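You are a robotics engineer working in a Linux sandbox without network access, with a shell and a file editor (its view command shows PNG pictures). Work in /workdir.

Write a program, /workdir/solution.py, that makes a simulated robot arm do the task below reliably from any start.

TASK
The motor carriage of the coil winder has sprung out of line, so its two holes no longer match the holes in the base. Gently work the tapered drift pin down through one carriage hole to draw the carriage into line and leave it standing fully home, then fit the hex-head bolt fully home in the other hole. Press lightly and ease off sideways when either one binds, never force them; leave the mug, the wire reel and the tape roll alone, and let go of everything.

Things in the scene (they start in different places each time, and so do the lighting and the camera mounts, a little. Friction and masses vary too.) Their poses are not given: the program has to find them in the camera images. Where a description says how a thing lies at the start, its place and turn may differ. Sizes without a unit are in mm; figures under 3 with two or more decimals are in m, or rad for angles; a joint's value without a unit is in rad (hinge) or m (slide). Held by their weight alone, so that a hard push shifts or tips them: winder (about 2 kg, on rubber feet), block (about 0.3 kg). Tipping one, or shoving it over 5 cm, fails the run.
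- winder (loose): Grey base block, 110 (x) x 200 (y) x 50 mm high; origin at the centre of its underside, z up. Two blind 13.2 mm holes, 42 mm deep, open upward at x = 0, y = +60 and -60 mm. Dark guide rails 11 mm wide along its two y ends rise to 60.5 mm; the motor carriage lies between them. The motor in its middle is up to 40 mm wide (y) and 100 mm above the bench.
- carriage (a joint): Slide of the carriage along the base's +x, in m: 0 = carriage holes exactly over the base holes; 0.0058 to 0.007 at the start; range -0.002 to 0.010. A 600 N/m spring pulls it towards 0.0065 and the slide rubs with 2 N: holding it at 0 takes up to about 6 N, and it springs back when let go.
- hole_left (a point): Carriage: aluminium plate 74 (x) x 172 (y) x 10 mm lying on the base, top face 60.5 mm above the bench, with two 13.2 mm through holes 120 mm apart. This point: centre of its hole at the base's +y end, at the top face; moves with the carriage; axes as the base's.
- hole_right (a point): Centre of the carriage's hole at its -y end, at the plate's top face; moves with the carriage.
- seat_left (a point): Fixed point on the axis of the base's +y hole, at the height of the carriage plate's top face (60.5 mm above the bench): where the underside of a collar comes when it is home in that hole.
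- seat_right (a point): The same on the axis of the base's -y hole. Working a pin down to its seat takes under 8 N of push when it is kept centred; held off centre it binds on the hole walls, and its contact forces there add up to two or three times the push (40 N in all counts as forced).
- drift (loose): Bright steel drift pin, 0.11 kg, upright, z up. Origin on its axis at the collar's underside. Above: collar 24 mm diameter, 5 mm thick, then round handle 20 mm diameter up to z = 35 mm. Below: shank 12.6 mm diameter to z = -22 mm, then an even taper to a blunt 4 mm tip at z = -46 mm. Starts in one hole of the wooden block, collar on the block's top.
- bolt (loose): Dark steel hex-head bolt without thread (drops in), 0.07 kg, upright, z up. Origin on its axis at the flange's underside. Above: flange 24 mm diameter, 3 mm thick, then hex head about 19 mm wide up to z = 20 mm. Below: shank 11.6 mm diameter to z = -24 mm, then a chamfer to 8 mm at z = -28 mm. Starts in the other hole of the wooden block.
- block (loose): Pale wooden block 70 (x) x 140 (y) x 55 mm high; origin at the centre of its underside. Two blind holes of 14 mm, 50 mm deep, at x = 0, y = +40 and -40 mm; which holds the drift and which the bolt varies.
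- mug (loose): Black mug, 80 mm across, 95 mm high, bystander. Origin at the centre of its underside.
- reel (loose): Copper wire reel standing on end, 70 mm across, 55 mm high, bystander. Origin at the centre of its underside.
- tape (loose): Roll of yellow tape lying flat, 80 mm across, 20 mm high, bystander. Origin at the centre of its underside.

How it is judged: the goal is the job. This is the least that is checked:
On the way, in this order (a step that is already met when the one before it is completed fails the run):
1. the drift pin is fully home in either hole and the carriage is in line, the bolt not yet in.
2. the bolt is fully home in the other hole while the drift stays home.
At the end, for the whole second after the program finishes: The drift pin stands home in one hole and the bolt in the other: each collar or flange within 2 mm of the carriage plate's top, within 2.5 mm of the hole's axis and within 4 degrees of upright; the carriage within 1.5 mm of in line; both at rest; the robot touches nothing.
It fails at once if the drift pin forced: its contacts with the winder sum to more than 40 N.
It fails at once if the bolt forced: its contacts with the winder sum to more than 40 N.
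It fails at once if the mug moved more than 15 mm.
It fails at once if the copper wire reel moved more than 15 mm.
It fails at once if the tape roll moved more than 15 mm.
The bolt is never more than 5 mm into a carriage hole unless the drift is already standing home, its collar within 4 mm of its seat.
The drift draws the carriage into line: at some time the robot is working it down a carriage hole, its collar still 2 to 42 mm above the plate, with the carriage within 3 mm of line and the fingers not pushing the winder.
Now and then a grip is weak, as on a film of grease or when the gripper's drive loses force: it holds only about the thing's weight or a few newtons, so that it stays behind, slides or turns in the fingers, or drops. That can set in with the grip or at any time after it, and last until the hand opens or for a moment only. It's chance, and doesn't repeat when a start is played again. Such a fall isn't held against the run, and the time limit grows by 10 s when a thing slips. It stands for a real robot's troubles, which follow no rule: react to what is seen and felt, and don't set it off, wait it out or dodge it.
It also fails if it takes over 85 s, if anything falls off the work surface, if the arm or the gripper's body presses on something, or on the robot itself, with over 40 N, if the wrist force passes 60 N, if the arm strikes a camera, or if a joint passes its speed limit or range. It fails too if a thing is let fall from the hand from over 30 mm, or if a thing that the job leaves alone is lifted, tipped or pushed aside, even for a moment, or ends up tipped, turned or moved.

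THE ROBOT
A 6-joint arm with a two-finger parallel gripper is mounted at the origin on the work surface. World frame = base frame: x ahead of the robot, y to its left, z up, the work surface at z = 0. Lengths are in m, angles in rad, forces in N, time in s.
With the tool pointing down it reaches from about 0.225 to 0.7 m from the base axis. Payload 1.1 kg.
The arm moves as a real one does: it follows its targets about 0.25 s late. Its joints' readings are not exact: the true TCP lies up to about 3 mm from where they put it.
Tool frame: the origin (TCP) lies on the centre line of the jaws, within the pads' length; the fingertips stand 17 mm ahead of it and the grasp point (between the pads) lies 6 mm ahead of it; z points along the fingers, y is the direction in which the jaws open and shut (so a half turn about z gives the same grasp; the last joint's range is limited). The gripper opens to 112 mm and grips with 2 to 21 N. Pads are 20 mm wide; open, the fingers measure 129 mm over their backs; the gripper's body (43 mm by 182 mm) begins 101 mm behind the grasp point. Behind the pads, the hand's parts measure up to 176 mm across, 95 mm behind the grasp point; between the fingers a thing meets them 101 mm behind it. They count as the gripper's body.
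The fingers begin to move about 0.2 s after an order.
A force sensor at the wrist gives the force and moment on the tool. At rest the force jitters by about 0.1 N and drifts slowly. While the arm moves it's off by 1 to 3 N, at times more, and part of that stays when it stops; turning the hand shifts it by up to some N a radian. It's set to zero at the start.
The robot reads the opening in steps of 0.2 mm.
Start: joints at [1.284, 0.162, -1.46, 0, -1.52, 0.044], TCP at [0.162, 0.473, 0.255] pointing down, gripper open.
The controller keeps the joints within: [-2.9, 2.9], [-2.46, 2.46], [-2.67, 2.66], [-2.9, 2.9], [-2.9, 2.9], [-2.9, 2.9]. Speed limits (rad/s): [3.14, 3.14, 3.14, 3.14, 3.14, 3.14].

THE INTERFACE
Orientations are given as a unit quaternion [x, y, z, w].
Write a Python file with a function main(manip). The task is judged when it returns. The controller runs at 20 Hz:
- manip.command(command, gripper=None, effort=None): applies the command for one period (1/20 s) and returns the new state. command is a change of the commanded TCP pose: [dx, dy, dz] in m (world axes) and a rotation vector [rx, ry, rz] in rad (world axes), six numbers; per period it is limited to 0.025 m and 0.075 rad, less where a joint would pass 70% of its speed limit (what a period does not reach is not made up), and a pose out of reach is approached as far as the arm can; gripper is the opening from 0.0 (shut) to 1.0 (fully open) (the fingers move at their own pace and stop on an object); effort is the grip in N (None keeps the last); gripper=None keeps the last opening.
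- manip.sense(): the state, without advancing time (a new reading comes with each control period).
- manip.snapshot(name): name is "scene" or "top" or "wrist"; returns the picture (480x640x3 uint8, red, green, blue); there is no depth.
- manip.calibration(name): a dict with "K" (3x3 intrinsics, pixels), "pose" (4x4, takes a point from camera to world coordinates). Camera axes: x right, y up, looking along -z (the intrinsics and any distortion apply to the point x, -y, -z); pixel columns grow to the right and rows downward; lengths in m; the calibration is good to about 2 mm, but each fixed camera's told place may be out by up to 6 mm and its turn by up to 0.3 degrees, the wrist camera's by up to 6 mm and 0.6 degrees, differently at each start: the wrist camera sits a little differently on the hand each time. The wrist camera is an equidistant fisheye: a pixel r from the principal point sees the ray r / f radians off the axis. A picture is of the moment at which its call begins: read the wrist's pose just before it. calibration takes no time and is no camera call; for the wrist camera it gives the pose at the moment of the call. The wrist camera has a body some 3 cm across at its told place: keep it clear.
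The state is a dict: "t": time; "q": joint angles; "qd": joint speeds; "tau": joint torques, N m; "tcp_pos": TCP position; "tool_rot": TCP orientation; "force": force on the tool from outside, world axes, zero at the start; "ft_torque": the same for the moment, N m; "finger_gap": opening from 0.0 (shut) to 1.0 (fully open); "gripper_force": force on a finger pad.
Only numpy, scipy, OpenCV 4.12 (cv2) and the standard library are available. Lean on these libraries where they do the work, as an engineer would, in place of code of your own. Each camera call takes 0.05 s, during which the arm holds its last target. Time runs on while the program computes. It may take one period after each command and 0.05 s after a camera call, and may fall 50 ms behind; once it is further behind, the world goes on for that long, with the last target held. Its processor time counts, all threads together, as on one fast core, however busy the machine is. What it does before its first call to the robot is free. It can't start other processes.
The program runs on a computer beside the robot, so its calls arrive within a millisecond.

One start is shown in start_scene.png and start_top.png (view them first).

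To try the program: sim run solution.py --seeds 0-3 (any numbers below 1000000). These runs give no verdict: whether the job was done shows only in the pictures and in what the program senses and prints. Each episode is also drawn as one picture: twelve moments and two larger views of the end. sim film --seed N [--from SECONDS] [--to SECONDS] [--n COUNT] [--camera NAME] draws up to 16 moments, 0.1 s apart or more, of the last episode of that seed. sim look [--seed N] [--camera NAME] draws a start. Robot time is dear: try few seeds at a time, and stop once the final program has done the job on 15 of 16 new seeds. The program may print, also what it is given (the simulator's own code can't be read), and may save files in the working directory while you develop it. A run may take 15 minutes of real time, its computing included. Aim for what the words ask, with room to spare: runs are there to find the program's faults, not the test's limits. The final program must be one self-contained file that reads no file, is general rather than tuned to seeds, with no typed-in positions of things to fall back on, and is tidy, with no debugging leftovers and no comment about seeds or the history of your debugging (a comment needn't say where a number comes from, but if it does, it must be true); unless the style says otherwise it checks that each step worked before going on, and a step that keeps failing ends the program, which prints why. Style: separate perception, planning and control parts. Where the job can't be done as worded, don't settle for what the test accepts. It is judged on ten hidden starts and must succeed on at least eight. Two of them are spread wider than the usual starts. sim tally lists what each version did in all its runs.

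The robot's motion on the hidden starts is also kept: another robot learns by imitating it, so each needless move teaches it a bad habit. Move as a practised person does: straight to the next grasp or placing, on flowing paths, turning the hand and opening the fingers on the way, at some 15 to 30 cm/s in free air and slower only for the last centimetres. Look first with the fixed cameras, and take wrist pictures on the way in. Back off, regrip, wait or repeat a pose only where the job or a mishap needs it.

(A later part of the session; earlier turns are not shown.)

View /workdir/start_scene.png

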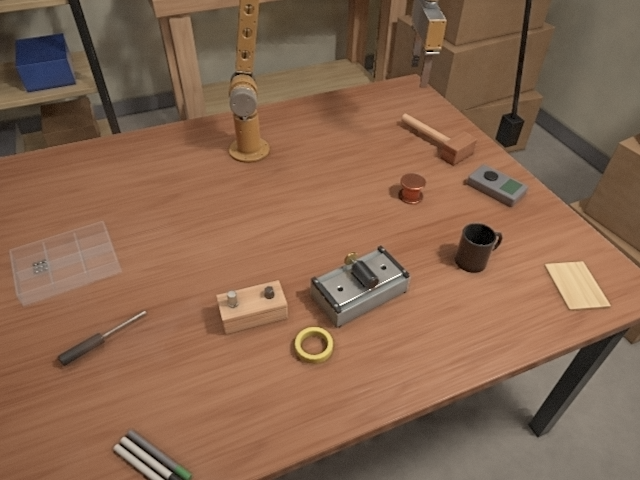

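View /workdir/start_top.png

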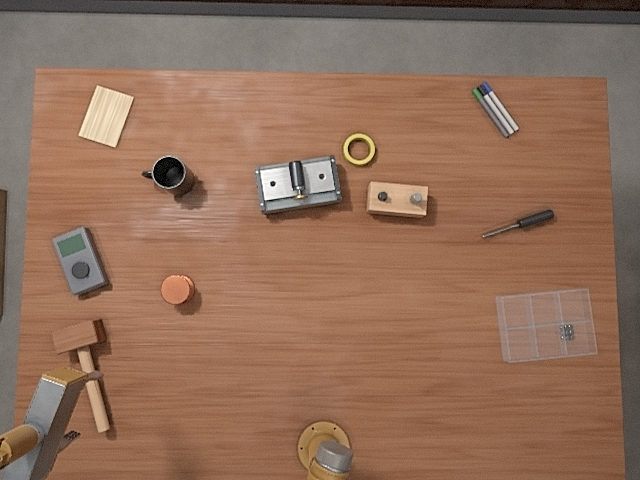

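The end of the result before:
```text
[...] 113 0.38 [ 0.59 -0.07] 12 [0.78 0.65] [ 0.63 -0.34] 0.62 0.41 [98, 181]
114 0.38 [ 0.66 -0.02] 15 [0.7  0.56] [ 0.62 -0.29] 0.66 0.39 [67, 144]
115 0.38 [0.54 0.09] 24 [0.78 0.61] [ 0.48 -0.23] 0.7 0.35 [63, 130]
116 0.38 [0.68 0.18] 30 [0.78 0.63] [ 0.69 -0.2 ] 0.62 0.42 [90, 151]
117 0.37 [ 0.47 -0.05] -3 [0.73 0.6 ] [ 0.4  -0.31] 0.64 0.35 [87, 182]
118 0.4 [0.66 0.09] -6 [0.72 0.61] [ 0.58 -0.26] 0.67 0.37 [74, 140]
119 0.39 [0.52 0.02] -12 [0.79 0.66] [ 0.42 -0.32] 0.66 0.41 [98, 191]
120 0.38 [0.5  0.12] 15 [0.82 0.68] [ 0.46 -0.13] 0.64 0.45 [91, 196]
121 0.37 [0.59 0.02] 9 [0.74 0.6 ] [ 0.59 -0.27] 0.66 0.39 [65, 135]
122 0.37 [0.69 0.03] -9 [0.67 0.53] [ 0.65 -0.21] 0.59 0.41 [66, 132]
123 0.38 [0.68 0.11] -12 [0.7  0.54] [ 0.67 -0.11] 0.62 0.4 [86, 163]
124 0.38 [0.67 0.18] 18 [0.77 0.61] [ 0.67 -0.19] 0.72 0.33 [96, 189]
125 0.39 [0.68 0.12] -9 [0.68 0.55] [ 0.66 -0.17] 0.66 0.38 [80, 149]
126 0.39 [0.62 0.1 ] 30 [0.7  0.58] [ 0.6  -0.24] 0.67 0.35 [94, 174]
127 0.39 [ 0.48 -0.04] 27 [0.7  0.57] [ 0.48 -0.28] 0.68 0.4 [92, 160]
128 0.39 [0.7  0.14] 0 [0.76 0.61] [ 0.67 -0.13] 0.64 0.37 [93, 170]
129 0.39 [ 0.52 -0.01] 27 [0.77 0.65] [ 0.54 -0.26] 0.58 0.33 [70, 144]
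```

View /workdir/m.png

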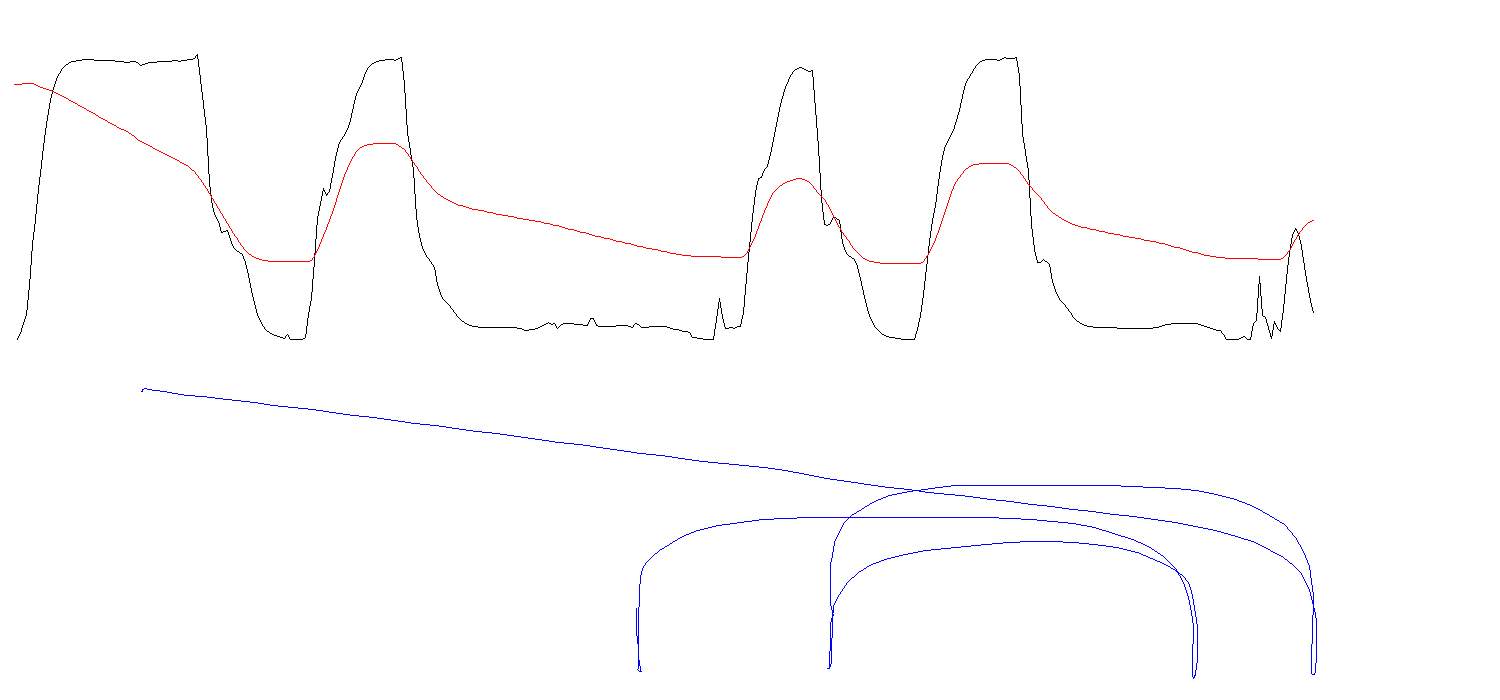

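```bash
cd /workdir; cat solution.py | sed -n '75,520p'
```

```bash
cd /workdir; cat solution.py | sed -n '520,1200p'; awk 'length>100' solution.py; python3 -m pyflakes solution.py
```

```text
def wrap(angle, period):
    return (angle + period / 2) % period - period / 2


def unit(v):
    return v / np.maximum(np.linalg.norm(v, axis=-1, keepdims=True), 1e-12)


def transform(pose, points):
    return points @ pose[:3, :3].T + pose[:3, 3]


def make_pose(rotation, position):
    pose = np.eye(4)
    pose[:3, :3], pose[:3, 3] = rotation, position
    return pose


# --------------------------------------------------------------------------------------
# Perception
# --------------------------------------------------------------------------------------

@dataclass
class View:
    """A picture with the camera that took it."""
    image: np.ndarray
    K: np.ndarray
    pose: np.ndarray
    fisheye: bool

    def project(self, points):
        p = (points - self.pose[:3, 3]) @ self.pose[:3, :3] * [1, -1, -1]
        if self.fisheye:
            r = np.maximum(np.hypot(p[..., 0], p[..., 1]), 1e-9)
            scale = np.arctan2(r, p[..., 2]) / r
        else:
            scale = 1 / p[..., 2]
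        return p[..., :2] * scale[..., None] * self.K[0, 0] + self.K[:2, 2]

    def on_plane(self, pixel, z):
        """Where the ray of a pinhole camera's pixel meets a level plane."""
        ray = self.pose[:3, :3] @ (np.linalg.solve(self.K, [*pixel, 1.0]) * [1, -1, -1])
        return self.pose[:3, 3] + ray * (z - self.pose[2, 3]) / ray[2]

    def sample(self, image, points):
        return lookup(image, self.project(points))

    @cached_property
    def tones(self):
        """Lightness and warmth in logs, so that an edge has one step in light and in shade."""
        logs = cv2.log(cv2.GaussianBlur(self.image.astype(np.float32), (0, 0), 0.7) + 20)
        return cv2.transform(logs, np.array([[1 / 3, 1 / 3, 1 / 3], [1.5, 0, -1.5]]))

    @cached_property
    def gradients(self):
        """Steps of both tones over two pixels: first along the rows, then down the columns."""
        return cv2.merge([cv2.Sobel(self.tones, -1, dx, 1 - dx, ksize=1) for dx in (1, 0)])


def lookup(image, pixels):
    return cv2.remap(image, pixels.astype(np.float32), None, cv2.INTER_LINEAR,
                     borderMode=cv2.BORDER_REPLICATE)


@dataclass
class Winder:
    """The base's centre at the height of the plate, its heading and the carriage's slide."""
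    centre: np.ndarray
    yaw: float
    slide: float = CARRIAGE_REST

    @property
    def x_axis(self):
        return turn(self.yaw)[:, 0]

    def place(self, points):
        return self.centre + np.asarray(points) @ turn(self.yaw).T

    def seat(self, side):
        return self.place([0, side * HOLE_Y, 0])

    def hole(self, side):
        return self.place([self.slide, side * HOLE_Y, 0])

    def marks(self):
        return np.vstack([self.hole(1), self.hole(-1), self.place(SCREWS)])


# Overhead camera: templates matched against a plan view of the bench.

def plan_grid(centre, half_size, step, yaw=0.0):
    x, y = (np.arange(-round(h / step), round(h / step) + 1) * step for h in half_size)
    x, y = np.meshgrid(x, y, indexing="ij")
    return np.dstack([x, y, 0 * x]) @ turn(yaw).T + centre


def colour_features(image):
    """Brightness, warmth and yellowness, scaled to like contrast."""
    r, g, b = cv2.split(image.astype(np.float32) + 8)
    total = r + g + b
    return cv2.merge([np.log(total), 6 * (r - b) / total, 30 * (g - (r + b) / 2) / total])


def winder_template(x, y):
    y = np.abs(y)
    base = (np.abs(x) < WINDER_SIZE[0] / 2) & (y < WINDER_SIZE[1] / 2)
    light = np.where(base, -0.1, 0.0)
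    light[(np.abs(x - CARRIAGE_REST) < 0.037) & (y < 0.086)] = 0.5      # plate
    light[base & (y > 0.088)] = -0.7                                    # rails
    light[(np.abs(x - 0.022) < 0.033) & (y < 0.016)] = -0.9             # motor
    light[np.hypot(x - CARRIAGE_REST, y - HOLE_Y) < HOLE_RADIUS] = -1.2
    return np.dstack([light, -1.0 * base, 0 * light])


def block_template(x, y):
    y = np.abs(y)
    wood = (np.abs(x) < BLOCK_SIZE[0] / 2) & (y < BLOCK_SIZE[1] / 2)
    pin = np.hypot(x, y - BLOCK_HOLE_Y) < COLLAR_RADIUS
    return np.dstack([np.where(pin, -0.2, 0.3 * wood), -1.0 * pin,
                      np.where(pin, -0.2, 0.6 * wood)])


def match_plan(view, template, size, centre, half_size, step, yaws):
    """Best (score, position, yaw) of a template in a patch of a level plane.

    Only the thing's footprint, of the given size, and a narrow rim around it are compared.
    """
    window = np.array(size) / 2 + 0.010
    radius = np.linalg.norm(window)
    points = plan_grid(centre, np.add(half_size, radius), step)
    blurred = cv2.GaussianBlur(view.image, (0, 0), step / 0.006)
    plan = colour_features(view.sample(blurred, points))
    n = 2 * round(radius / step) + 1
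    matches = []
    for yaw in yaws:
        x, y, _ = cv2.split(plan_grid(np.zeros(3), [step * (n // 2)] * 2, step / 2, -yaw))
        patch = cv2.resize(template(x, y).astype(np.float32), (n, n), interpolation=cv2.INTER_AREA)
        mask = ((np.abs(x) < window[0]) & (np.abs(y) < window[1]))[::2, ::2].astype(np.uint8)
        scores = cv2.matchTemplate(plan, patch, cv2.TM_CCOEFF_NORMED, mask=mask)
        _, score, _, (j, i) = cv2.minMaxLoc(np.nan_to_num(scores, posinf=0.0))
        matches.append((score, points[i + n // 2, j + n // 2], yaw))
    return max(matches, key=lambda match: match[0])


def find_on_bench(view, name, template, size, height):
    """Position and yaw of a thing anywhere in the arm's reach."""
    _, centre, yaw = match_plan(view, template, size, np.array([0.47, 0.0, height]),
                                (0.27, 0.52), 0.009, np.radians(np.arange(0, 180, 15)))
    yaws = yaw + np.radians(np.arange(-9, 10, 3))
    score, centre, yaw = match_plan(view, template, size, centre, (0.021, 0.021), 0.003,
                                    np.r_[yaws, yaws + np.pi])
    if score < 0.4:
        raise Failure(f"the overhead camera does not see the {name}")
    return centre, yaw


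def survey(view):
    """The winder, and where each pin stands in the block."""
    winder = Winder(*find_on_bench(view, "winder", winder_template, WINDER_SIZE, PLATE_Z))
    centre, yaw = find_on_bench(view, "block", block_template, BLOCK_SIZE, BLOCK_Z)
    spots = [centre + side * BLOCK_HOLE_Y * turn(yaw)[:, 1] for side in (1, -1)]
    spots.sort(key=lambda spot: np.median(
        view.sample(view.image, plan_grid(spot + BOLT.top * UP, (0.005, 0.005), 0.001))))
    return winder, {BOLT: spots[0], DRIFT: spots[1]}


def find_change(before, now, expected):
    """Pixel of the strongest change on the bench away from the expected points, or None."""
    change = np.linalg.norm(now.tones - before.tones, axis=2)
    bench = np.zeros(change.shape, np.uint8)
    corners = np.array([[0.2, -0.55, 0], [0.8, -0.55, 0], [0.8, 0.4, 0], [0.2, 0.4, 0]])
    cv2.fillConvexPoly(bench, now.project(corners).astype(np.int32), 1)
    for pixel in now.project(np.array(expected)):
        cv2.circle(bench, pixel.astype(int).tolist(), 9, 0, -1)
    _, peak, _, pixel = cv2.minMaxLoc(cv2.GaussianBlur(np.minimum(change, 0.8) * bench, (0, 0), 5))
    return pixel if peak > 0.12 else None


# Wrist camera: outlines of known shape matched against edges.

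PIN_SCORE = 0.3             # least edge score that counts as seeing a pin
OPEN_PAD = np.array([[x, y, z] for x in (-0.0092, 0.0092) for y in (0.0566, 0.0590)
                     for z in (-0.0177, 0.0168)])       # corners in the tool frame


def circle(centre, radius, count=36):
    """Points of a level circle and their outward normals."""
    angle = np.arange(count) * 2 * np.pi / count
    normals = np.c_[np.cos(angle), np.sin(angle), 0 * angle]
    return centre + radius * normals, normals


def hexagon(centre, width, yaw):
    """Points of a level hexagon with a flat facing yaw, and their outward normals."""
    normals = np.repeat(circle(0, 1, 6)[1], 6, axis=0) @ turn(yaw).T
    along = np.tile(np.linspace(-0.22, 0.22, 6), 6)[:, None] * np.cross(UP, normals)
    return centre + width * (normals / 2 + along), normals


def pin_outline(pin, towards_camera, yaw):
    """Rim of an upright pin's top and the part of its collar's rim facing the camera."""
    facing = unit(towards_camera * [1, 1, 0])
    centre = pin.top * UP - facing * BEVEL / 3      # the far bevel is seen edge-on
    if pin.hexagonal:
        top, top_normals = hexagon(centre, pin.width - 2 * BEVEL, yaw)
    else:
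        top, top_normals = circle(centre, pin.width / 2 - BEVEL)
    rim, rim_normals = circle(pin.collar / 2 * UP, COLLAR_RADIUS, 48)
    seen = rim_normals @ facing > 0.3
    return np.vstack([top, rim[seen]]), np.vstack([top_normals, rim_normals[seen]])


def project_outline(view, points, normals):
    pixels = view.project(points)
    return pixels, unit(view.project(points + 1e-4 * normals) - pixels)


def edge_score(view, pixels, normals, polarity):
    """How well each of a stack of outlines lies on edges, up to 1.

    Polarity is 1 for a dark inside, -1 for a bright inside and 0 for either.
    """
    light_u, warmth_u, light_v, warmth_v = cv2.split(lookup(view.gradients, pixels))
    u, v = normals.T.astype(np.float32)
    light = light_u * u + light_v * v
    if polarity:
        return np.tanh(polarity * light / 0.33).mean(axis=1)
    across = cv2.magnitude(light, warmth_u * u + warmth_v * v)
    along = cv2.magnitude(light_u * v - light_v * u, warmth_u * v - warmth_v * u)
    return (np.tanh(across / 0.28) - 0.6 * np.tanh(along / 0.28)).mean(axis=1)


def match_outline(view, pixels, normals, reach, polarity):
    """The image shift, up to reach pixels, that best lays an outline on edges; its score."""
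    shift = np.zeros(2)
    for span, step in ((reach, 1.25), (1.0, 0.25)):
        axis = np.arange(-span, span + step / 2, step)
        shifts = shift + np.stack(np.meshgrid(axis, axis), -1).reshape(-1, 2)
        scores = edge_score(view, pixels + shifts[:, None], normals, polarity)
        shift = shifts[scores.argmax()]
    return shift, scores.max()


def silhouette(view, points):
    """Pixels and outward normals around the picture of a convex body."""
    hull = cv2.convexHull(view.project(points).astype(np.float32))[:, 0].astype(float)
    pixels, normals = [], []
    for a, b in zip(hull, np.roll(hull, -1, axis=0)):
        pixels.append(np.linspace(a, b, int(np.linalg.norm(b - a) / 2) + 3)[1:-1])
        normals.append(np.tile(unit((b - a)[::-1] * [1, -1]), (len(pixels[-1]), 1)))
    return np.vstack(pixels), np.vstack(normals)


def measure_mount(image, K, told):
    """The wrist camera's pose in the tool frame, from where it sees the open pads, or None."""
    def corrected(p):
        return make_pose(told[:3, :3] @ turn(p[3]), told[:3, 3] + p[:3])

    view = View(image, K, told, True)
    for reach in (24, 2.5):
        middles, seen = [], []
        for pad in (OPEN_PAD, OPEN_PAD * [1, -1, 1]):
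            middle = pad.mean(axis=0)
            shift, score = match_outline(view, *silhouette(view, pad), reach, 1)
            if score < 0.25:
                return None
            middles.append(middle)
            seen.append(view.project(middle) + shift)
        fit = least_squares(lambda p: (View(image, K, corrected(p), True)
                                       .project(np.array(middles)) - seen).ravel(), np.zeros(4))
        view.pose = corrected(fit.x)
    plausible = np.abs(fit.x[:3]).max() < 0.0085 and abs(fit.x[3]) < 0.025
    return view.pose if plausible else None


def locate_winder(view, guess, doubt, covered=()):
    """Refine the winder from its holes and rail screws; None if too few are seen.

    doubt is how far out the guess may be; covered lists the sides whose holes are taken.
    """
    marks = guess.marks()
    expected = view.project(marks)
    reach = 2.5 + doubt * 1500
    found, seen = [], []
    for k, (radius, polarity) in enumerate([(HOLE_RADIUS, 1)] * 2 + [(SCREW_RADIUS, -1)] * 4):
        in_frame = np.all((expected[k] > 4) & (expected[k] + 4 < view.image.shape[1::-1]))
        if in_frame and not (k < 2 and (1, -1)[k] in covered):
            outline = project_outline(view, *circle(marks[k], radius, 24))
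            shift, score = match_outline(view, *outline, reach, polarity)
            if score > 0.55:
                found.append(k)
                seen.append(expected[k] + shift)
    spread = np.array([doubt, doubt, min(doubt, 0.004), doubt / 0.2, 0.003])

    def moved(p):
        return Winder(guess.centre + p[:3], guess.yaw + p[3], guess.slide + p[4])

    def residuals(p):
        return np.r_[(view.project(moved(p).marks()[found]) - seen).ravel(), 0.7 * p / spread]

    while len(found) >= (4 if doubt > 0.005 else 3):
        fit = least_squares(residuals, np.zeros(5), x_scale=spread, method="lm")
        misses = np.linalg.norm(fit.fun[:-5].reshape(-1, 2), axis=1)
        if misses.max() < 1.0 + 70 * doubt:
            return moved(fit.x)
        del found[misses.argmax()], seen[misses.argmax()]
    return None


def spot_pin(view, pin, guess, reach):
    """Pixel of an upright pin's top, the yaw of its flats and the match's score."""
    def match(yaw, shift, span):
        points, normals = pin_outline(pin, view.pose[:3, 3] - guess, yaw)
        pixels, normals = project_outline(view, points + guess, normals)
        more, score = match_outline(view, pixels + shift, normals, span, 0)
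        return score, shift + more, yaw

    def best(yaws, shift, span):
        return max((match(yaw, shift, span) for yaw in yaws), key=lambda m: m[0])

    if pin.hexagonal:
        _, shift, yaw = best(np.radians([0, 20, 40]), np.zeros(2), reach)
        score, shift, yaw = best(yaw + np.radians(np.arange(-30, 30, 4)), shift, 2.5)
    else:
        score, shift, yaw = match(0.0, np.zeros(2), reach)
    return view.project(guess + pin.top * UP) + shift, yaw, score


def locate_pins(view, guesses, reach):
    """Refine upright pins: {pin: (origin, yaw of flats)} for those that are seen.

    When both are seen in the block, their spacing also gives their height.
    """
    spots = {pin: spot_pin(view, pin, guess, reach) for pin, guess in guesses.items()}
    pins = [pin for pin, spot in spots.items() if spot[2] > PIN_SCORE]
    if not pins:
        return {}

    def origins(p):
        shifts = np.c_[p[1:].reshape(-1, 2), np.full(len(pins), p[0])]
        return np.array([guesses[pin] for pin in pins]) + shifts

    def residuals(p):
        at = origins(p)
        misses = [view.project(a + pin.top * UP) - spots[pin][0] for a, pin in zip(at, pins)]
        spacing = np.linalg.norm(at[0] - at[-1]) - 2 * BLOCK_HOLE_Y if len(pins) == 2 else 0
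        return np.r_[np.ravel(misses), spacing / 0.0008, p[0] / 0.002]

    fit = least_squares(residuals, np.zeros(1 + 2 * len(pins)), x_scale=0.001, method="lm")
    if abs(fit.x[0]) > 0.004:
        return {}
    return {pin: (origin, spots[pin][1]) for pin, origin in zip(pins, origins(fit.x))}


def slide_in_hand(view, pin, grip):
    """How far the pin has slid out of the fingers; view is posed in the tool frame."""
    points, normals = pin_outline(pin, transform(np.linalg.inv(grip), view.pose[:3, 3]), 0.0)
    _, normals = project_outline(view, transform(grip, points), normals @ grip[:3, :3].T)
    slides = np.arange(-0.004, pin.top - pin.collar - 0.004, 0.0005)
    outlines = transform(grip, points - slides[:, None, None] * UP)
    scores = edge_score(view, view.project(outlines), normals, 0)
    unmoved = scores[np.abs(slides) < 0.0025].max()
    return slides[scores.argmax()] if scores.max() > unmoved + 0.06 else 0.0


def hole_is_empty(view, pin, centre, doubt):
    """True if the hole's rim is seen and the pin is not."""
    reach = 2.5 + doubt * 1500
    outline = project_outline(view, *circle(centre, HOLE_RADIUS + 0.0002, 24))
    return (match_outline(view, *outline, reach, 1)[1] > 0.6
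            and spot_pin(view, pin, centre, reach)[2] < 1.5 * PIN_SCORE)


def pin_in_hole(view, pin, seat, x_axis, heights):
    """Origin of a pin standing in a hole, sought around some heights, and the match's score.

    The carriage may make it lean along x_axis; that shows as a shift of the origin.
    """
    pixel, _, score = max((spot_pin(view, pin, seat + h * UP, 14) for h in heights),
                          key=lambda spot: spot[2])
    axes = np.array([x_axis, UP])
    fit = least_squares(lambda p: view.project(seat + p @ axes + pin.top * UP) - pixel,
                        np.zeros(2), x_scale=0.001, method="lm")
    return seat + fit.x @ axes, score


def carriage_slide(view, winder, side):
    """The carriage's slide as shown by its free hole, or None if that is not seen."""
    outline = project_outline(view, *circle(winder.hole(side), HOLE_RADIUS, 24))
    shift, score = match_outline(view, *outline, 16, 1)
    per_mm = view.project(winder.hole(side) + 0.001 * winder.x_axis) - view.project(winder.hole(side))
    return winder.slide + 0.001 * shift @ per_mm / (per_mm @ per_mm) if score > 0.65 else None


def lying_pose(pin, middle, heading):
    """Pose of a pin on its side, its top towards heading, with its collar's middle given."""
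    rotation = turn(heading) @ Rotation.from_euler("y", np.pi / 2 - pin.rest_pitch).as_matrix()
    return make_pose(rotation, middle - rotation[:, 2] * pin.collar / 2)


def lying_outline(pin, pose):
    """Silhouette of a lying pin seen from straight above."""
    profile = np.array([(0, pin.top), (pin.width / 2, pin.top), (pin.width / 2, pin.collar),
                        (COLLAR_RADIUS, pin.collar), (COLLAR_RADIUS, 0), (pin.shank_radius, 0),
                        (pin.shank_radius, -pin.shoulder), (pin.tip_radius, -pin.length),
                        (0, -pin.length)])
    points, normals = [], []
    for a, b in zip(profile, profile[1:]):
        for r, z in np.linspace(a, b, int(np.linalg.norm(b - a) / 0.002) + 2)[1:-1]:
            along_r, along_z = unit(b - a)
            points += [(0, r, z), (0, -r, z)]
            normals += [(0, -along_z, along_r), (0, along_z, along_r)]
    return transform(pose, np.array(points)), np.array(normals) @ pose[:3, :3].T


def locate_lying(view, pin, guess):
    """Pose of a pin lying with its collar near guess, at guess's height; None if it is not seen."""
    def match(middle, heading, reach):
        outline = project_outline(view, *lying_outline(pin, lying_pose(pin, middle, heading)))
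        shift, score = match_outline(view, *outline, reach, 0)
        return score, view.project(middle) + shift, heading

    middle, heading = guess, 0.0
    for headings, reach in ((np.arange(0, 360, 8), 36), (np.arange(-8, 9, 2), 5),
                            (np.arange(-1.5, 2, 0.75), 2.5)):
        score, pixel, heading = max((match(middle, heading + h, reach) for h in np.radians(headings)),
                                    key=lambda m: m[0])
        fit = least_squares(lambda p: view.project(guess + [*p, 0]) - pixel, np.zeros(2),
                            x_scale=0.001, method="lm")
        middle = guess + [*fit.x, 0]
    return lying_pose(pin, middle, heading) if score > PIN_SCORE else None


def swing_in_hand(view, pin, grip):
    """Correct the pose of a pin taken lying for its swing between the pads.

    view is posed in the tool frame.
    """
    pivot = transform(grip, (pin.top + pin.collar) / 2 * UP)
    shank = np.vstack([circle(0 * UP, pin.shank_radius, 16)[0],
                       circle(-pin.shoulder * UP, pin.shank_radius, 16)[0],
                       circle(-pin.length * UP, pin.tip_radius, 16)[0]])

    def swung(angle):
        rotation = Rotation.from_euler("y", angle).as_matrix()
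        return make_pose(rotation, pivot - rotation @ pivot) @ grip
```

```text
        return make_pose(rotation, pivot - rotation @ pivot) @ grip

    def score(angle):
        pose = swung(angle)
        pixels, normals = silhouette(view, transform(pose, shank))
        root, tip = view.project(transform(pose, np.outer([0, -pin.length], UP)))
        point = (pixels - root) @ (tip - root) > 0.6 * (tip - root) @ (tip - root)
        return match_outline(view, pixels[point], normals[point], 0, 0)[1] - 0.15 * abs(angle)

    return swung(max(np.arange(-0.32, 0.33, 0.02), key=score))


# --------------------------------------------------------------------------------------
# Planning
# --------------------------------------------------------------------------------------

PERIOD = 0.05
CRUISE = 0.28
ACCELERATION = 0.7
TURN_RATE = 1.0
LYING_TILT = 0.44           # of the hand when it takes a lying pin
CLEAR_HEIGHT = 0.115        # what moves across the bench stays above motor, pins and mug


def hand_rotation(attitude):
    """Orientation for (yaw, tilt): fingers down, jaws along yaw, then tilted about the jaws' axis."""
    yaw, tilt = attitude
    down = Rotation.from_matrix(turn(yaw) @ [[0, 1, 0], [1, 0, 0], [0, 0, -1]])
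    return down * Rotation.from_euler("y", tilt)


def nearest(yaw, reference, period):
    """Of the yaws that differ by whole periods, the one nearest to the reference."""
    return reference + wrap(yaw - reference, period)


def drift_side(winder, yaw):
    """The hole for the drift: the one from which the wrist camera overlooks the whole winder."""
    return -1 if np.cos(yaw - winder.yaw) > 0 else 1


def at_height(point, z):
    return np.array([point[0], point[1], z])


def rounded(waypoints, radii):
    """A densely sampled path through waypoints, its corners cut by up to their radii."""
    path = [waypoints[0]]
    u = np.linspace(0, 1, 24)[:, None]
    for before, corner, after, (r_in, r_out) in zip(waypoints, waypoints[1:], waypoints[2:], radii):
        start = corner + unit(before - corner) * min(r_in, np.linalg.norm(path[-1] - corner))
        end = corner + unit(after - corner) * min(r_out, np.linalg.norm(after - corner))
        path.extend((1 - u) ** 2 * start + 2 * u * (1 - u) * corner + u ** 2 * end)
    return np.array(path + [waypoints[-1]])


def arch(start, goal, height, rise):
    """Path that goes straight up by rise, over at height and straight down to goal."""
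    height = max(height, goal[2])
    span = np.linalg.norm((goal - start)[:2])
    if span < 0.015:
        return np.array([start, goal])
    over, down = at_height(goal, height), (min(0.10, span / 2), height - goal[2])
    if start[2] >= height:
        return rounded([start, over, goal], [down])
    up = (max(height - start[2] - rise, 0.0), min(0.06, span / 2))
    return rounded([start, at_height(start, height), over, goal], [up, down])


def timed(path, first_speed, top_speed, last_speed, least_time):
    """One point of the path per control period, within the speed and acceleration limits."""
    along = np.r_[0, np.cumsum(np.linalg.norm(np.diff(path, axis=0), axis=1))]
    length = max(along[-1], 1e-5)
    s, ds = np.linspace(0, length, int(length / 0.002) + 5, retstep=True)
    points = np.column_stack([np.interp(s, along, axis) for axis in path.T])
    bend = np.linalg.norm(np.gradient(np.gradient(points, ds, axis=0), ds, axis=0), axis=1)
    speed = np.minimum(top_speed, np.sqrt(2 * ACCELERATION / (bend + 1e-6)))
    speed[0], speed[-1] = first_speed, last_speed
    limit = speed ** 2 + 2 * ACCELERATION * np.abs(s[:, None] - s)
    speed = np.sqrt(limit.min(axis=1))
    times = np.r_[0, np.cumsum(2 * ds / (speed[1:] + speed[:-1]))]
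    ticks = np.linspace(0, times[-1], round(max(times[-1], least_time, PERIOD) / PERIOD) + 1)[1:]
    return np.column_stack([np.interp(ticks, times, axis) for axis in points.T])


@dataclass
class Hole:
    """Where a pin goes: its seat, and how far along x_axis a sprung plate is out of line."""
    seat: np.ndarray
    x_axis: np.ndarray
    slide: float = 0.0

    def aim(self, depth):
        """Where the tip is led at a depth.

        It enters the plate's hole, is well inside the hole below when it gets there
        and is on that one's axis before the taper ends.
        """
        share = np.interp(depth, [0.001, PLATE_THICKNESS - 0.001, 0.028], [0.85, 0.4, 0.0])
        return self.seat + share * self.slide * self.x_axis - depth * UP

    def binding(self, force, depth):
        """The side force, less the pull of the spring that the hand is meant to bear."""
        pull = np.interp(depth, [0.0, 0.006, 0.022, 0.032], [0.0, 5.0, 5.0, 0.0])
        borne = np.clip(force @ self.x_axis, 0.0, pull if self.slide else 0.0)
        return force * [1, 1, 0] - borne * self.x_axis

    def probes(self, pin):
        """Offsets to try in turn when the tip lands beside the hole."""
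        step = 1.2 * (HOLE_RADIUS - pin.tip_radius)
        across = [(-0.0025, 0), (0.0025, 0)]
        along = [(0, k * step) for k in (1, -1, 2, -2, 3, -3) if abs(k) * step < 0.012]
        offsets = [(0, 0)] + (across + along if self.slide else along[:2] + across + along[2:])
        return np.array(offsets) @ [self.x_axis, np.cross(UP, self.x_axis)]


def descent_speed(pin, depth):
    """Slow where the tip may land on an edge, and slower as the collar comes home."""
    return np.interp(depth, [0.012, 0.016, pin.length - 0.004, pin.length],
                     [0.012, 0.018, 0.018, 0.008])


def hand_for(pin, grip, tip, attitude):
    """Position of the hand, in an attitude, that puts the held pin's tip at a point."""
    return tip - hand_rotation(attitude).apply(transform(grip, -pin.length * UP))


def surface_height(point, winder, block_holes):
    """Height of the winder, the block or the bench at a place."""
    local = np.abs((point - winder.centre) @ turn(winder.yaw))[:2]
    if np.all(local < WINDER_SIZE / 2 + 0.002):
        return MOTOR_Z if local[1] < MOTOR_WIDTH / 2 else winder.centre[2]
    first, second = block_holes
    length_axis = unit(second - first)
    local = np.abs([np.cross(UP, length_axis), length_axis] @ (point - (first + second) / 2))
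    return first[2] if np.all(local < BLOCK_SIZE / 2 + 0.002) else first[2] - BLOCK_Z


def finger_points(position, attitude, opening):
    """Points on the backs of the fingers."""
    local = [[x, side * (opening / 2 + 0.0085), FINGERTIP - back] for side in (1, -1)
             for x in (-PAD_HALF_WIDTH, PAD_HALF_WIDTH) for back in (0.0, 0.02, 0.04, 0.06)]
    return position + hand_rotation(attitude).apply(local)


def lying_grasp(pin, pose, floor, easy_yaw):
    """Hand position and attitude that take a lying pin by its top, leaning away from its tip.

    easy_yaw is the yaw at which the last joint is in the middle of its range.
    """
    axis = unit(pose[:3, 2] * [1, 1, 0])
    yaw = nearest(np.arctan2(axis[1], axis[0]) - np.pi / 2, easy_yaw, 2 * np.pi)
    attitude = np.array([yaw, -LYING_TILT])
    if abs(yaw - easy_yaw) > 2.3:
        attitude = np.array([nearest(yaw, easy_yaw, np.pi), LYING_TILT])
    sin, cos = np.sin(LYING_TILT), np.cos(LYING_TILT)
    position = pose[:3, 3] + axis * (pin.collar + 0.002 + FINGERTIP * sin + PAD_HALF_WIDTH * cos)
    return at_height(position, floor + 0.002 + FINGERTIP * cos + PAD_HALF_WIDTH * sin), attitude


def upending(grip, outward, easy_yaw):
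    """Attitude that holds a pin taken lying upright, with the wrist towards outward."""
    tilt = np.arctan2(grip[0, 2], -grip[2, 2])
    yaw = np.arctan2(outward[1], outward[0]) + np.sign(tilt) * np.pi / 2
    return np.array([nearest(yaw, easy_yaw, 2 * np.pi), tilt])


# --------------------------------------------------------------------------------------
# Control
# --------------------------------------------------------------------------------------

GRIP_FORCE = 20.0
OPENING = 0.046
NARROW_OPENING = 0.032
PUSH = 9.0                  # the descent stops at this axial force
FIRM_PUSH = 5.0             # a pin that stands still under this is home or stuck
FORCE_LIMIT = 16.0          # while pressing
COLLISION_FORCE = 25.0      # while moving
EASE_RATE = 0.0008          # sideways speed per newton of side force
HOME_MARGIN = 0.002         # error allowed in a pin's depth
ATTEMPTS = 5


class Slipped(Exception):
    """The pin has left the fingers."""


class Arm:
    """Streams poses to the controller and makes up for its standing error."""

    def __init__(self, manip):
        self.manip = manip
        self.state = manip.sense()
        jaws = self.rotation.apply([0, 1, 0])
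        self.goal, self.attitude = self.position, np.array([np.arctan2(jaws[1], jaws[0]), 0.0])
        self.speed = 0.0
        self.sent, self.sent_rotation = self.position, self.rotation
        self.easy_turn = self.attitude[0] + self.state["q"][5] - self.state["q"][0]
        self.in_transit = deque([self.sent] * 3, maxlen=3)
        self.lagged = self.sent
        self.error = np.zeros(3)
        self.opening = FULL_OPENING
        self.holding = None
        self.forces = deque([self.force], maxlen=5)

    @property
    def position(self):
        return np.array(self.state["tcp_pos"])

    @property
    def rotation(self):
        return Rotation.from_quat(self.state["tool_rot"])

    @property
    def pose(self):
        return make_pose(self.rotation.as_matrix(), self.position)

    @property
    def force(self):
        return np.array(self.state["force"])

    @property
    def gap(self):
        return self.state["finger_gap"] * FULL_OPENING

    def easy_yaw(self, point):
        """The hand's yaw over a point at which the last joint is in the middle of its range."""
        return np.arctan2(point[1], point[0]) + self.easy_turn

    def reachable_yaw(self, yaw, reference, period, points):
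        """Of like yaws, the nearest to reference that the last joint allows at all points."""
        options = nearest(yaw, reference, period) + period * np.array([0, -1, 1])
        return min(options, key=lambda option: (
            any(abs(option - self.easy_yaw(point)) > 2.75 for point in points),
            abs(option - reference)))

    def step(self, goal=None, attitude=None, free=False):
        """One control period; free says that nothing is touched, so the error can be learnt."""
        goal = self.goal if goal is None else goal
        self.attitude = self.attitude if attitude is None else attitude
        position, rotation = goal - self.error, hand_rotation(self.attitude)
        command = np.r_[position - self.sent, (rotation * self.sent_rotation.inv()).as_rotvec()]
        before = self.state["t"]
        self.state = self.manip.command(command, self.opening / FULL_OPENING, GRIP_FORCE)
        for _ in range(round((self.state["t"] - before) / PERIOD) - 1):
            self.advance_lag()
        self.sent, self.sent_rotation = position, rotation
        self.advance_lag()
        self.forces.append(self.force)
        self.goal, self.speed = goal, np.linalg.norm(goal - self.goal) / PERIOD
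        if free:
            lead, miss = self.sent - self.lagged, self.position - self.lagged - self.error
            miss -= lead * (lead @ miss) / (lead @ lead + 0.001 ** 2)   # along the way it is lag
            self.error += 0.12 / (1 + np.linalg.norm(lead) / 0.008) * miss

    def advance_lag(self):
        """Model of how the arm follows: a delay and a first-order lag."""
        self.in_transit.append(self.sent)
        self.lagged = self.lagged + 0.29 * (self.in_transit[0] - self.lagged)

    def check_hold(self):
        if self.holding and self.gap < self.holding.width / 2:
            raise Slipped

    def follow(self, path, top_speed=CRUISE, last_speed=0.0, attitude=None, free=True):
        """Run along a path, turning the hand on the way."""
        first = self.attitude
        swing = np.zeros(2) if attitude is None else attitude - first
        points = timed(path, min(self.speed, top_speed), top_speed, last_speed,
                       1.5 * np.linalg.norm(swing) / TURN_RATE)
        for k, point in enumerate(points, 1):
            u = k / len(points)
            self.step(point, first + swing * u * u * (3 - 2 * u), free)
            self.check_hold()
            if free and np.linalg.norm(self.force) > COLLISION_FORCE:
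                self.step(self.position + 0.01 * UP)
                raise Failure("the hand ran into something")

    def move(self, goal, top_speed=CRUISE, last_speed=0.0, attitude=None, free=True):
        self.follow(np.array([self.goal, goal]), top_speed, last_speed, attitude, free)

    def wait_until(self, done, timeout, free=False):
        for _ in range(round(timeout / PERIOD)):
            if done():
                return True
            self.step(free=free)
        return done()

    def arrive(self, tolerance):
        self.wait_until(lambda: np.linalg.norm(self.position - self.goal) < tolerance, 1.0, True)

    def close_on(self, pin):
        """Shut the fingers; True if they stop on something of the pin's width."""
        self.opening = 0.0
        gaps = deque([np.inf] * 2, maxlen=2)

        def stopped():
            gaps.append(self.gap)
            return self.gap < pin.width + 0.008 and abs(gaps[0] - gaps[1]) < 0.0005

        self.wait_until(stopped, 1.5)
        self.holding = pin if abs(self.gap - pin.width) < 0.006 else None
        return self.holding is not None

    def release(self):
        """Open the fingers, taking the push off in the time they need to respond."""
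        self.holding, self.opening = None, OPENING
        self.step(at_height(self.goal, max(self.goal[2], self.position[2] + 0.002)))
        if not self.wait_until(lambda: self.gap > OPENING - 0.006, 2.0):
            raise Failure("the fingers do not open")


class Cameras:
    """Takes pictures together with the poses they were taken from."""

    def __init__(self, manip):
        self.manip = manip
        told = manip.calibration("wrist")
        self.K = np.array(told["K"])
        self.mount = np.linalg.inv(self.hand_pose()) @ told["pose"]

    def hand_pose(self):
        state = self.manip.sense()
        return make_pose(Rotation.from_quat(state["tool_rot"]).as_matrix(), state["tcp_pos"])

    def calibrate(self):
        """Correct the wrist camera's mount; the hand must be fully open."""
        mount = measure_mount(self.manip.snapshot("wrist"), self.K, self.mount)
        if mount is not None:
            self.mount = mount
        return mount is not None

    def overhead(self):
        told = self.manip.calibration("top")
        return View(self.manip.snapshot("top"), np.array(told["K"]), np.array(told["pose"]), False)

    def wrist(self):
        pose = self.hand_pose() @ self.mount
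        return View(self.manip.snapshot("wrist"), self.K, pose, True)

    def from_hand(self, view):
        """The same wrist picture, posed in the tool frame."""
        return View(view.image, self.K, self.mount, True)


class Job:
    """Fits the drift and then the bolt, checking each step and recovering from slips."""
< truncated lines 348-366 >
...elf.fit(DRIFT)
        self.fit(BOLT)
        self.arm.move(self.arm.goal + 0.04 * UP, 0.15)
        self.arm.arrive(0.005)

    def calibrate(self):
        """Measure the wrist camera's mount, against other backgrounds on the way if need be."""
        for _ in range(ATTEMPTS):
            if self.cameras.calibrate():
                return
            self.arm.move(self.arm.goal + 0.1 * unit(self.stands[DRIFT] - self.arm.goal) * [1, 1, 0])
        raise Failure("the wrist camera does not see the finger pads")

    def fit(self, pin):
        for tries in range(ATTEMPTS):
            try:
                if (tries and self.find_again(pin)) or self.attempt(pin):
                    del self.stands[pin]
                    return
            except Slipped:
                print(f"The {pin.name} slipped from the fingers.")
                self.arm.release()
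        raise Failure(f"the {pin.name} is not home after {ATTEMPTS} attempts")

    def attempt(self, pin):
        """Take the pin from where it stands to its seat; True if it is home."""
        if not self.pick(pin):
            print(f"The {pin.name} was not gripped.")
            return False
        if self.over_winder(pin, self.stands[pin]):
            hole = self.winder_hole(pin)
            depth = self.press(pin, hole, self.depth(pin, hole))
        else:
            depth = self.insert(pin, self.winder_hole(pin)) if self.carry(pin) else None
        if depth is None:
            print(f"The {pin.name} has shifted in the fingers: setting it back for a new grip.")
            self.put_in_block(pin)
            return False
        felt_home = depth > pin.length - HOME_MARGIN and self.arm.gap < pin.width + 0.002
        self.arm.release()
        if self.is_home(pin, self.cameras.wrist(), [0.0], felt_home):
            return True
        print(f"The {pin.name} is not home.")
        return False

    # Where things are.

    def winder_hole(self, pin):
        seat, x_axis = self.winder.seat(self.side[pin]), self.winder.x_axis
        if pin is DRIFT:
            return Hole(seat, x_axis, self.winder.slide)
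        return Hole(seat + self.winder.slide / 2 * x_axis, x_axis)

    def over_winder(self, pin, point):
        return np.linalg.norm((point - self.winder.seat(self.side[pin]))[:2]) < 0.03

    def depth(self, pin, hole):
        """How far the held pin's tip is down a hole."""
        return hole.seat[2] - transform(self.arm.pose @ self.grip, -pin.length * UP)[2]

    def look_at_pins(self, pin, reach):
        """Refine the pins in the block; True if the one asked for is seen."""
        in_block = {p: at for p, at in self.stands.items() if not self.over_winder(p, at)}
        view = self.cameras.wrist()
        seen = locate_pins(view, in_block, reach) or locate_pins(view, {pin: in_block[pin]}, reach)
        for other, (origin, flats) in seen.items():
            self.stands[other] = self.block_holes[other] = origin
            if other is BOLT:
                self.flats = flats
        return pin in seen

    def look_at_winder(self, view, pin, doubt_after):
        covered = [self.side[DRIFT]] if pin is BOLT else []
        winder = locate_winder(view, self.winder, self.doubt, covered)
        if winder:
            self.winder, self.doubt = winder, doubt_after
        return winder is not None

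    def look_at_grip(self, view, pin):
        """Follow the pin's slide in the fingers, and return it."""
        slide = slide_in_hand(self.cameras.from_hand(view), pin, self.first_grip)
        self.grip = self.first_grip @ make_pose(np.eye(3), -slide * UP)
        return slide

    def is_home(self, pin, view, heights, felt_home=False):
        """See how the released pin stands in the winder, and the carriage with it.

        Only a clear sight of the pin standing proud overrules a seating that was felt.
        """
        seat = self.winder.seat(self.side[pin])
        self.stands[pin], score = pin_in_hole(view, pin, seat, self.winder.x_axis, heights)
        proud = self.stands[pin][2] - seat[2]
        if felt_home:
            home = proud < 2 * HOME_MARGIN or score < 1.5 * PIN_SCORE
        else:
            home = proud < HOME_MARGIN and score > PIN_SCORE
        if not home:
            return False
        if pin is DRIFT:
            slide = carriage_slide(view, self.winder, self.side[BOLT])
            if slide is not None and abs(slide) > 0.002:
                return False
            self.winder.slide = HOLE_RADIUS * 2 - DRIFT.shank_radius * 2
        return True

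    # Moves.

    def hover(self, pin, origin, last_speed, yaw):
        """Bring the open hand over a standing pin."""
        self.arm.opening = OPENING
        if self.arm.attitude[1]:
            self.arm.move(self.arm.goal + 0.06 * UP, 0.2)
        goal = origin + (pin.grip_height + 0.055) * UP
        path = arch(self.arm.goal, goal, CLEAR_HEIGHT + FINGERTIP + 0.03, 0.04)
        self.arm.follow(path, last_speed=last_speed, attitude=np.array([yaw, 0.0]))

    def pick_yaw(self, pin):
        """Jaws across the winder, or as near to that as the bolt's flats allow."""
        if pin is DRIFT or self.flats is None:
            return self.yaw
        return self.arm.reachable_yaw(self.flats, self.yaw, np.pi / 3,
                                      [self.stands[pin], self.winder.centre])

    def pick(self, pin):
        """Grip the pin where it stands and note how it sits in the fingers."""
        arm = self.arm

        def above(lift):
            return self.stands[pin] + (pin.grip_height + lift) * UP

        if self.over_winder(pin, self.stands[pin]):
            arm.move(above(0.0), 0.08)
        else:
            self.hover(pin, self.stands[pin], 0.12, self.pick_yaw(pin))
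            if not self.look_at_pins(pin, 25):
                arm.arrive(0.002)
                if not self.look_at_pins(pin, 30):
                    return False
            arm.move(above(0.02), 0.12, 0.08)
            self.look_at_pins(pin, 15)
            arm.move(above(0.0), 0.08)
        arm.arrive(0.002)
        self.tare = arm.force
        if not arm.close_on(pin):
            arm.release()
            return False
        origin = at_height(arm.position, self.stands[pin][2])
        origin, _ = locate_pins(self.cameras.wrist(), {pin: origin}, 6).get(pin, (origin, 0.0))
        upright = make_pose(turn(arm.attitude[0]), origin)
        self.grip = self.first_grip = np.linalg.inv(arm.pose) @ upright
        return True

    def hand_over(self, pin, hole, clearance):
        """Position of the hand that holds the pin's tip just above a hole."""
        return hand_for(pin, self.grip, hole.aim(-clearance), self.arm.attitude)

    def carry(self, pin):
        """Lift the pin and bring its tip just above the winder's hole; False if it slides."""
        arm = self.arm
        arm.move(arm.goal + (pin.length + 0.005) * UP, 0.18, 0.18)
        if self.look_at_grip(self.cameras.wrist(), pin) > 0:
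            return False
        goal = self.hand_over(pin, self.winder_hole(pin), 0.030)
        height = goal[2] - 0.030 - PLATE_Z + CLEAR_HEIGHT + 0.01
        arm.follow(arch(arm.goal, goal, height, 0.015), last_speed=0.07)
        view = self.cameras.wrist()
        self.look_at_grip(view, pin)
        if self.doubt > 0.004:
            self.look_at_winder(view, pin, 0.004)
        arm.move(self.hand_over(pin, self.winder_hole(pin), 0.010), 0.07, 0.03)
        view = self.cameras.wrist()
        self.look_at_grip(view, pin)
        if not self.look_at_winder(view, pin, 0.0015) and self.doubt > 0.0015:
            arm.move(self.hand_over(pin, self.winder_hole(pin), 0.035), 0.1)
            arm.arrive(0.001)
            if not self.look_at_winder(self.cameras.wrist(), pin, 0.0015):
                self.put_in_block(pin)
                raise Failure("the wrist camera does not make out the winder's holes")
        arm.move(self.hand_over(pin, self.winder_hole(pin), 0.003), 0.03, 0.012)
        return True

    def put_in_block(self, pin):
        """Stand the held pin in its hole in the block and let go."""
        arm = self.arm
        hole = Hole(self.block_holes[pin], turn(arm.attitude[0])[:, 0])
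        goal = self.hand_over(pin, hole, 0.012)
        height = goal[2] - 0.012 - BLOCK_Z + CLEAR_HEIGHT + 0.01
        arm.follow(arch(arm.goal, goal, height, 0.03), last_speed=0.03)
        arm.move(self.hand_over(pin, hole, 0.003), 0.03, 0.012)
        if self.insert(pin, hole) is None:
            raise Failure(f"the {pin.name} does not go back into the block")
        arm.release()

    def insert(self, pin, hole):
        """Feel for the hole and work the pin down it; its depth, or None if it cannot stand."""
        arm = self.arm
        self.tare = np.mean(arm.forces, axis=0)
        for k, offset in enumerate(hole.probes(pin)):
            probe = Hole(hole.seat + offset, hole.x_axis, hole.slide)
            if k:
                arm.move(self.hand_over(pin, probe, 0.003), 0.03, free=False)
            depth = self.press(pin, probe, -0.003)
            if depth > PLATE_THICKNESS + 0.007:
                return depth
            arm.move(at_height(arm.goal, self.hand_over(pin, hole, 0.004)[2]), 0.04, free=False)
            arm.wait_until(lambda: self.depth(pin, hole) < -0.002, 0.6)
            if not arm.attitude[1]:
                self.look_at_grip(self.cameras.wrist(), pin)
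        return None

    def press(self, pin, hole, led):
        """Lead the tip down from a depth, yielding to side forces, until it stops.

        Returns the depth reached.
        """
        arm = self.arm
        ease = np.zeros(3)
        deepest, stuck = -np.inf, 0.0
        for _ in range(round(10 / PERIOD)):
            depth, force = self.depth(pin, hole), arm.force - self.tare
            if depth > deepest + 0.0003:
                deepest, stuck = depth, 0.0
            elif force[2] > FIRM_PUSH:
                stuck += PERIOD
            binds = PLATE_THICKNESS + 0.003 < depth < pin.length - HOME_MARGIN
            if stuck > (1.5 if binds else PERIOD) or np.linalg.norm(force) > FORCE_LIMIT:
                break
            side = hole.binding(force, depth)
            ease += EASE_RATE * PERIOD * unit(side) * max(np.linalg.norm(side) - 1.0, 0.0)
            rock = turn(2 * np.pi * stuck / 0.7)[0] * min(0.002 * stuck, 0.0008) * binds
            led += PERIOD * descent_speed(pin, led) * np.clip(1 - force[2] / PUSH, -1, 1)
            arm.step(hand_for(pin, self.grip, hole.aim(led) + ease + rock, arm.attitude))
            arm.check_hold()
        return depth

    # Recovery.

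    def find_again(self, pin):
        """After a mishap, see where the pin is and leave it standing; True if it is home."""
        arm, side = self.arm, self.side[pin]
        if self.over_winder(pin, arm.position):
            self.hover(pin, self.winder.seat(side) + 0.01 * UP, 0.0, self.yaw)
            arm.arrive(0.001)
            view = self.cameras.wrist()
            if not hole_is_empty(view, pin, self.winder.hole(side), self.doubt):
                return self.is_home(pin, view, np.arange(0.0, pin.length - 0.008, 0.012))
        elif np.linalg.norm((arm.position - self.block_holes[pin])[:2]) < 0.06:
            self.stands[pin] = self.block_holes[pin]
            self.hover(pin, self.stands[pin], 0.0, self.pick_yaw(pin))
            arm.arrive(0.002)
            if not hole_is_empty(self.cameras.wrist(), pin, self.stands[pin], 0.003):
                return False
        print(f"The {pin.name} has fallen.")
        self.stand_up(pin)
        return False

    def surface(self, point):
        return surface_height(point, self.winder, self.block_holes.values())

    def find_fallen(self, pin):
        """Pose of the fallen pin and the height of what it lies on."""
        arm = self.arm
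        arm.follow(arch(arm.goal, self.start[0], self.start[0][2], 0.06), attitude=self.start[1])
        arm.arrive(0.001)
        moved = [at + 0.015 * UP for at in self.block_holes.values()]
        if pin is BOLT:
            moved += [self.winder.hole(1), self.winder.hole(-1)]
            moved += list(self.winder.place([[x, 0, 0.02] for x in np.arange(-0.05, 0.06, 0.02)]))
        pixel = find_change(self.first_view, self.cameras.overhead(), moved)
        if pixel is None:
            raise Failure(f"the fallen {pin.name} is not to be seen")
        floor = self.surface(self.first_view.on_plane(pixel, PLATE_Z + COLLAR_RADIUS))
        guess = self.first_view.on_plane(pixel, floor + COLLAR_RADIUS)
        attitude = np.array([self.yaw, 0.0])
        goal = at_height(guess - hand_rotation(attitude).apply(self.cameras.mount[:3, 3]),
                         CLEAR_HEIGHT + FINGERTIP + 0.02)
        arm.follow(arch(arm.goal, goal, 0.18, 0.0), attitude=attitude)
        arm.arrive(0.001)
        pose = locate_lying(self.cameras.wrist(), pin, guess)
        if pose is None:
            raise Failure(f"the wrist camera does not make out the fallen {pin.name}")
        return pose, floor

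    def stand_up(self, pin):
        """Take the fallen pin from where it lies and stand it in the block."""
        arm = self.arm
        pose, floor = self.find_fallen(pin)
        goal, attitude = lying_grasp(pin, pose, floor, arm.easy_yaw(pose[:3, 3]))
        if any(p[2] < self.surface(p) for p in finger_points(goal, attitude, NARROW_OPENING)):
            raise Failure(f"there is no room for the fingers where the {pin.name} lies")
        arm.opening = NARROW_OPENING
        arm.move(at_height(goal, arm.goal[2]), attitude=attitude)
        arm.move(goal + 0.03 * UP, 0.15, 0.04)
        arm.move(goal, 0.04)
        arm.arrive(0.001)
        if not arm.close_on(pin):
            raise Failure(f"the fallen {pin.name} was not gripped")
        self.grip = np.linalg.inv(arm.pose) @ pose
        hole = self.block_holes[pin]
        outward = unit(np.cross(UP, hole))
        outward *= np.sign(outward @ (hole - self.winder.centre))
        height = CLEAR_HEIGHT + pin.length + pin.top
        arm.move(at_height(goal, height), 0.2)
        self.grip = swing_in_hand(self.cameras.from_hand(self.cameras.wrist()), pin, self.grip)
        arm.move(at_height(hole, height), attitude=upending(self.grip, outward, arm.easy_yaw(hole)))
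        self.put_in_block(pin)
        self.stands[pin], self.flats = hole, None


def main(manip):
    try:
        Job(manip).run()
    except Failure as failure:
        print(f"Stopped: {failure}.")
    else:
        print("Done: the drift and the bolt are home and the carriage is in line.")
    per_mm = view.project(winder.hole(side) + 0.001 * winder.x_axis) - view.project(winder.hole(side))
        score, pixel, heading = max((match(middle, heading + h, reach) for h in np.radians(headings)),
    """Orientation for (yaw, tilt): fingers down, jaws along yaw, then tilted about the jaws' axis."""
            self.arm.move(self.arm.goal + 0.1 * unit(self.stands[DRIFT] - self.arm.goal) * [1, 1, 0])
```

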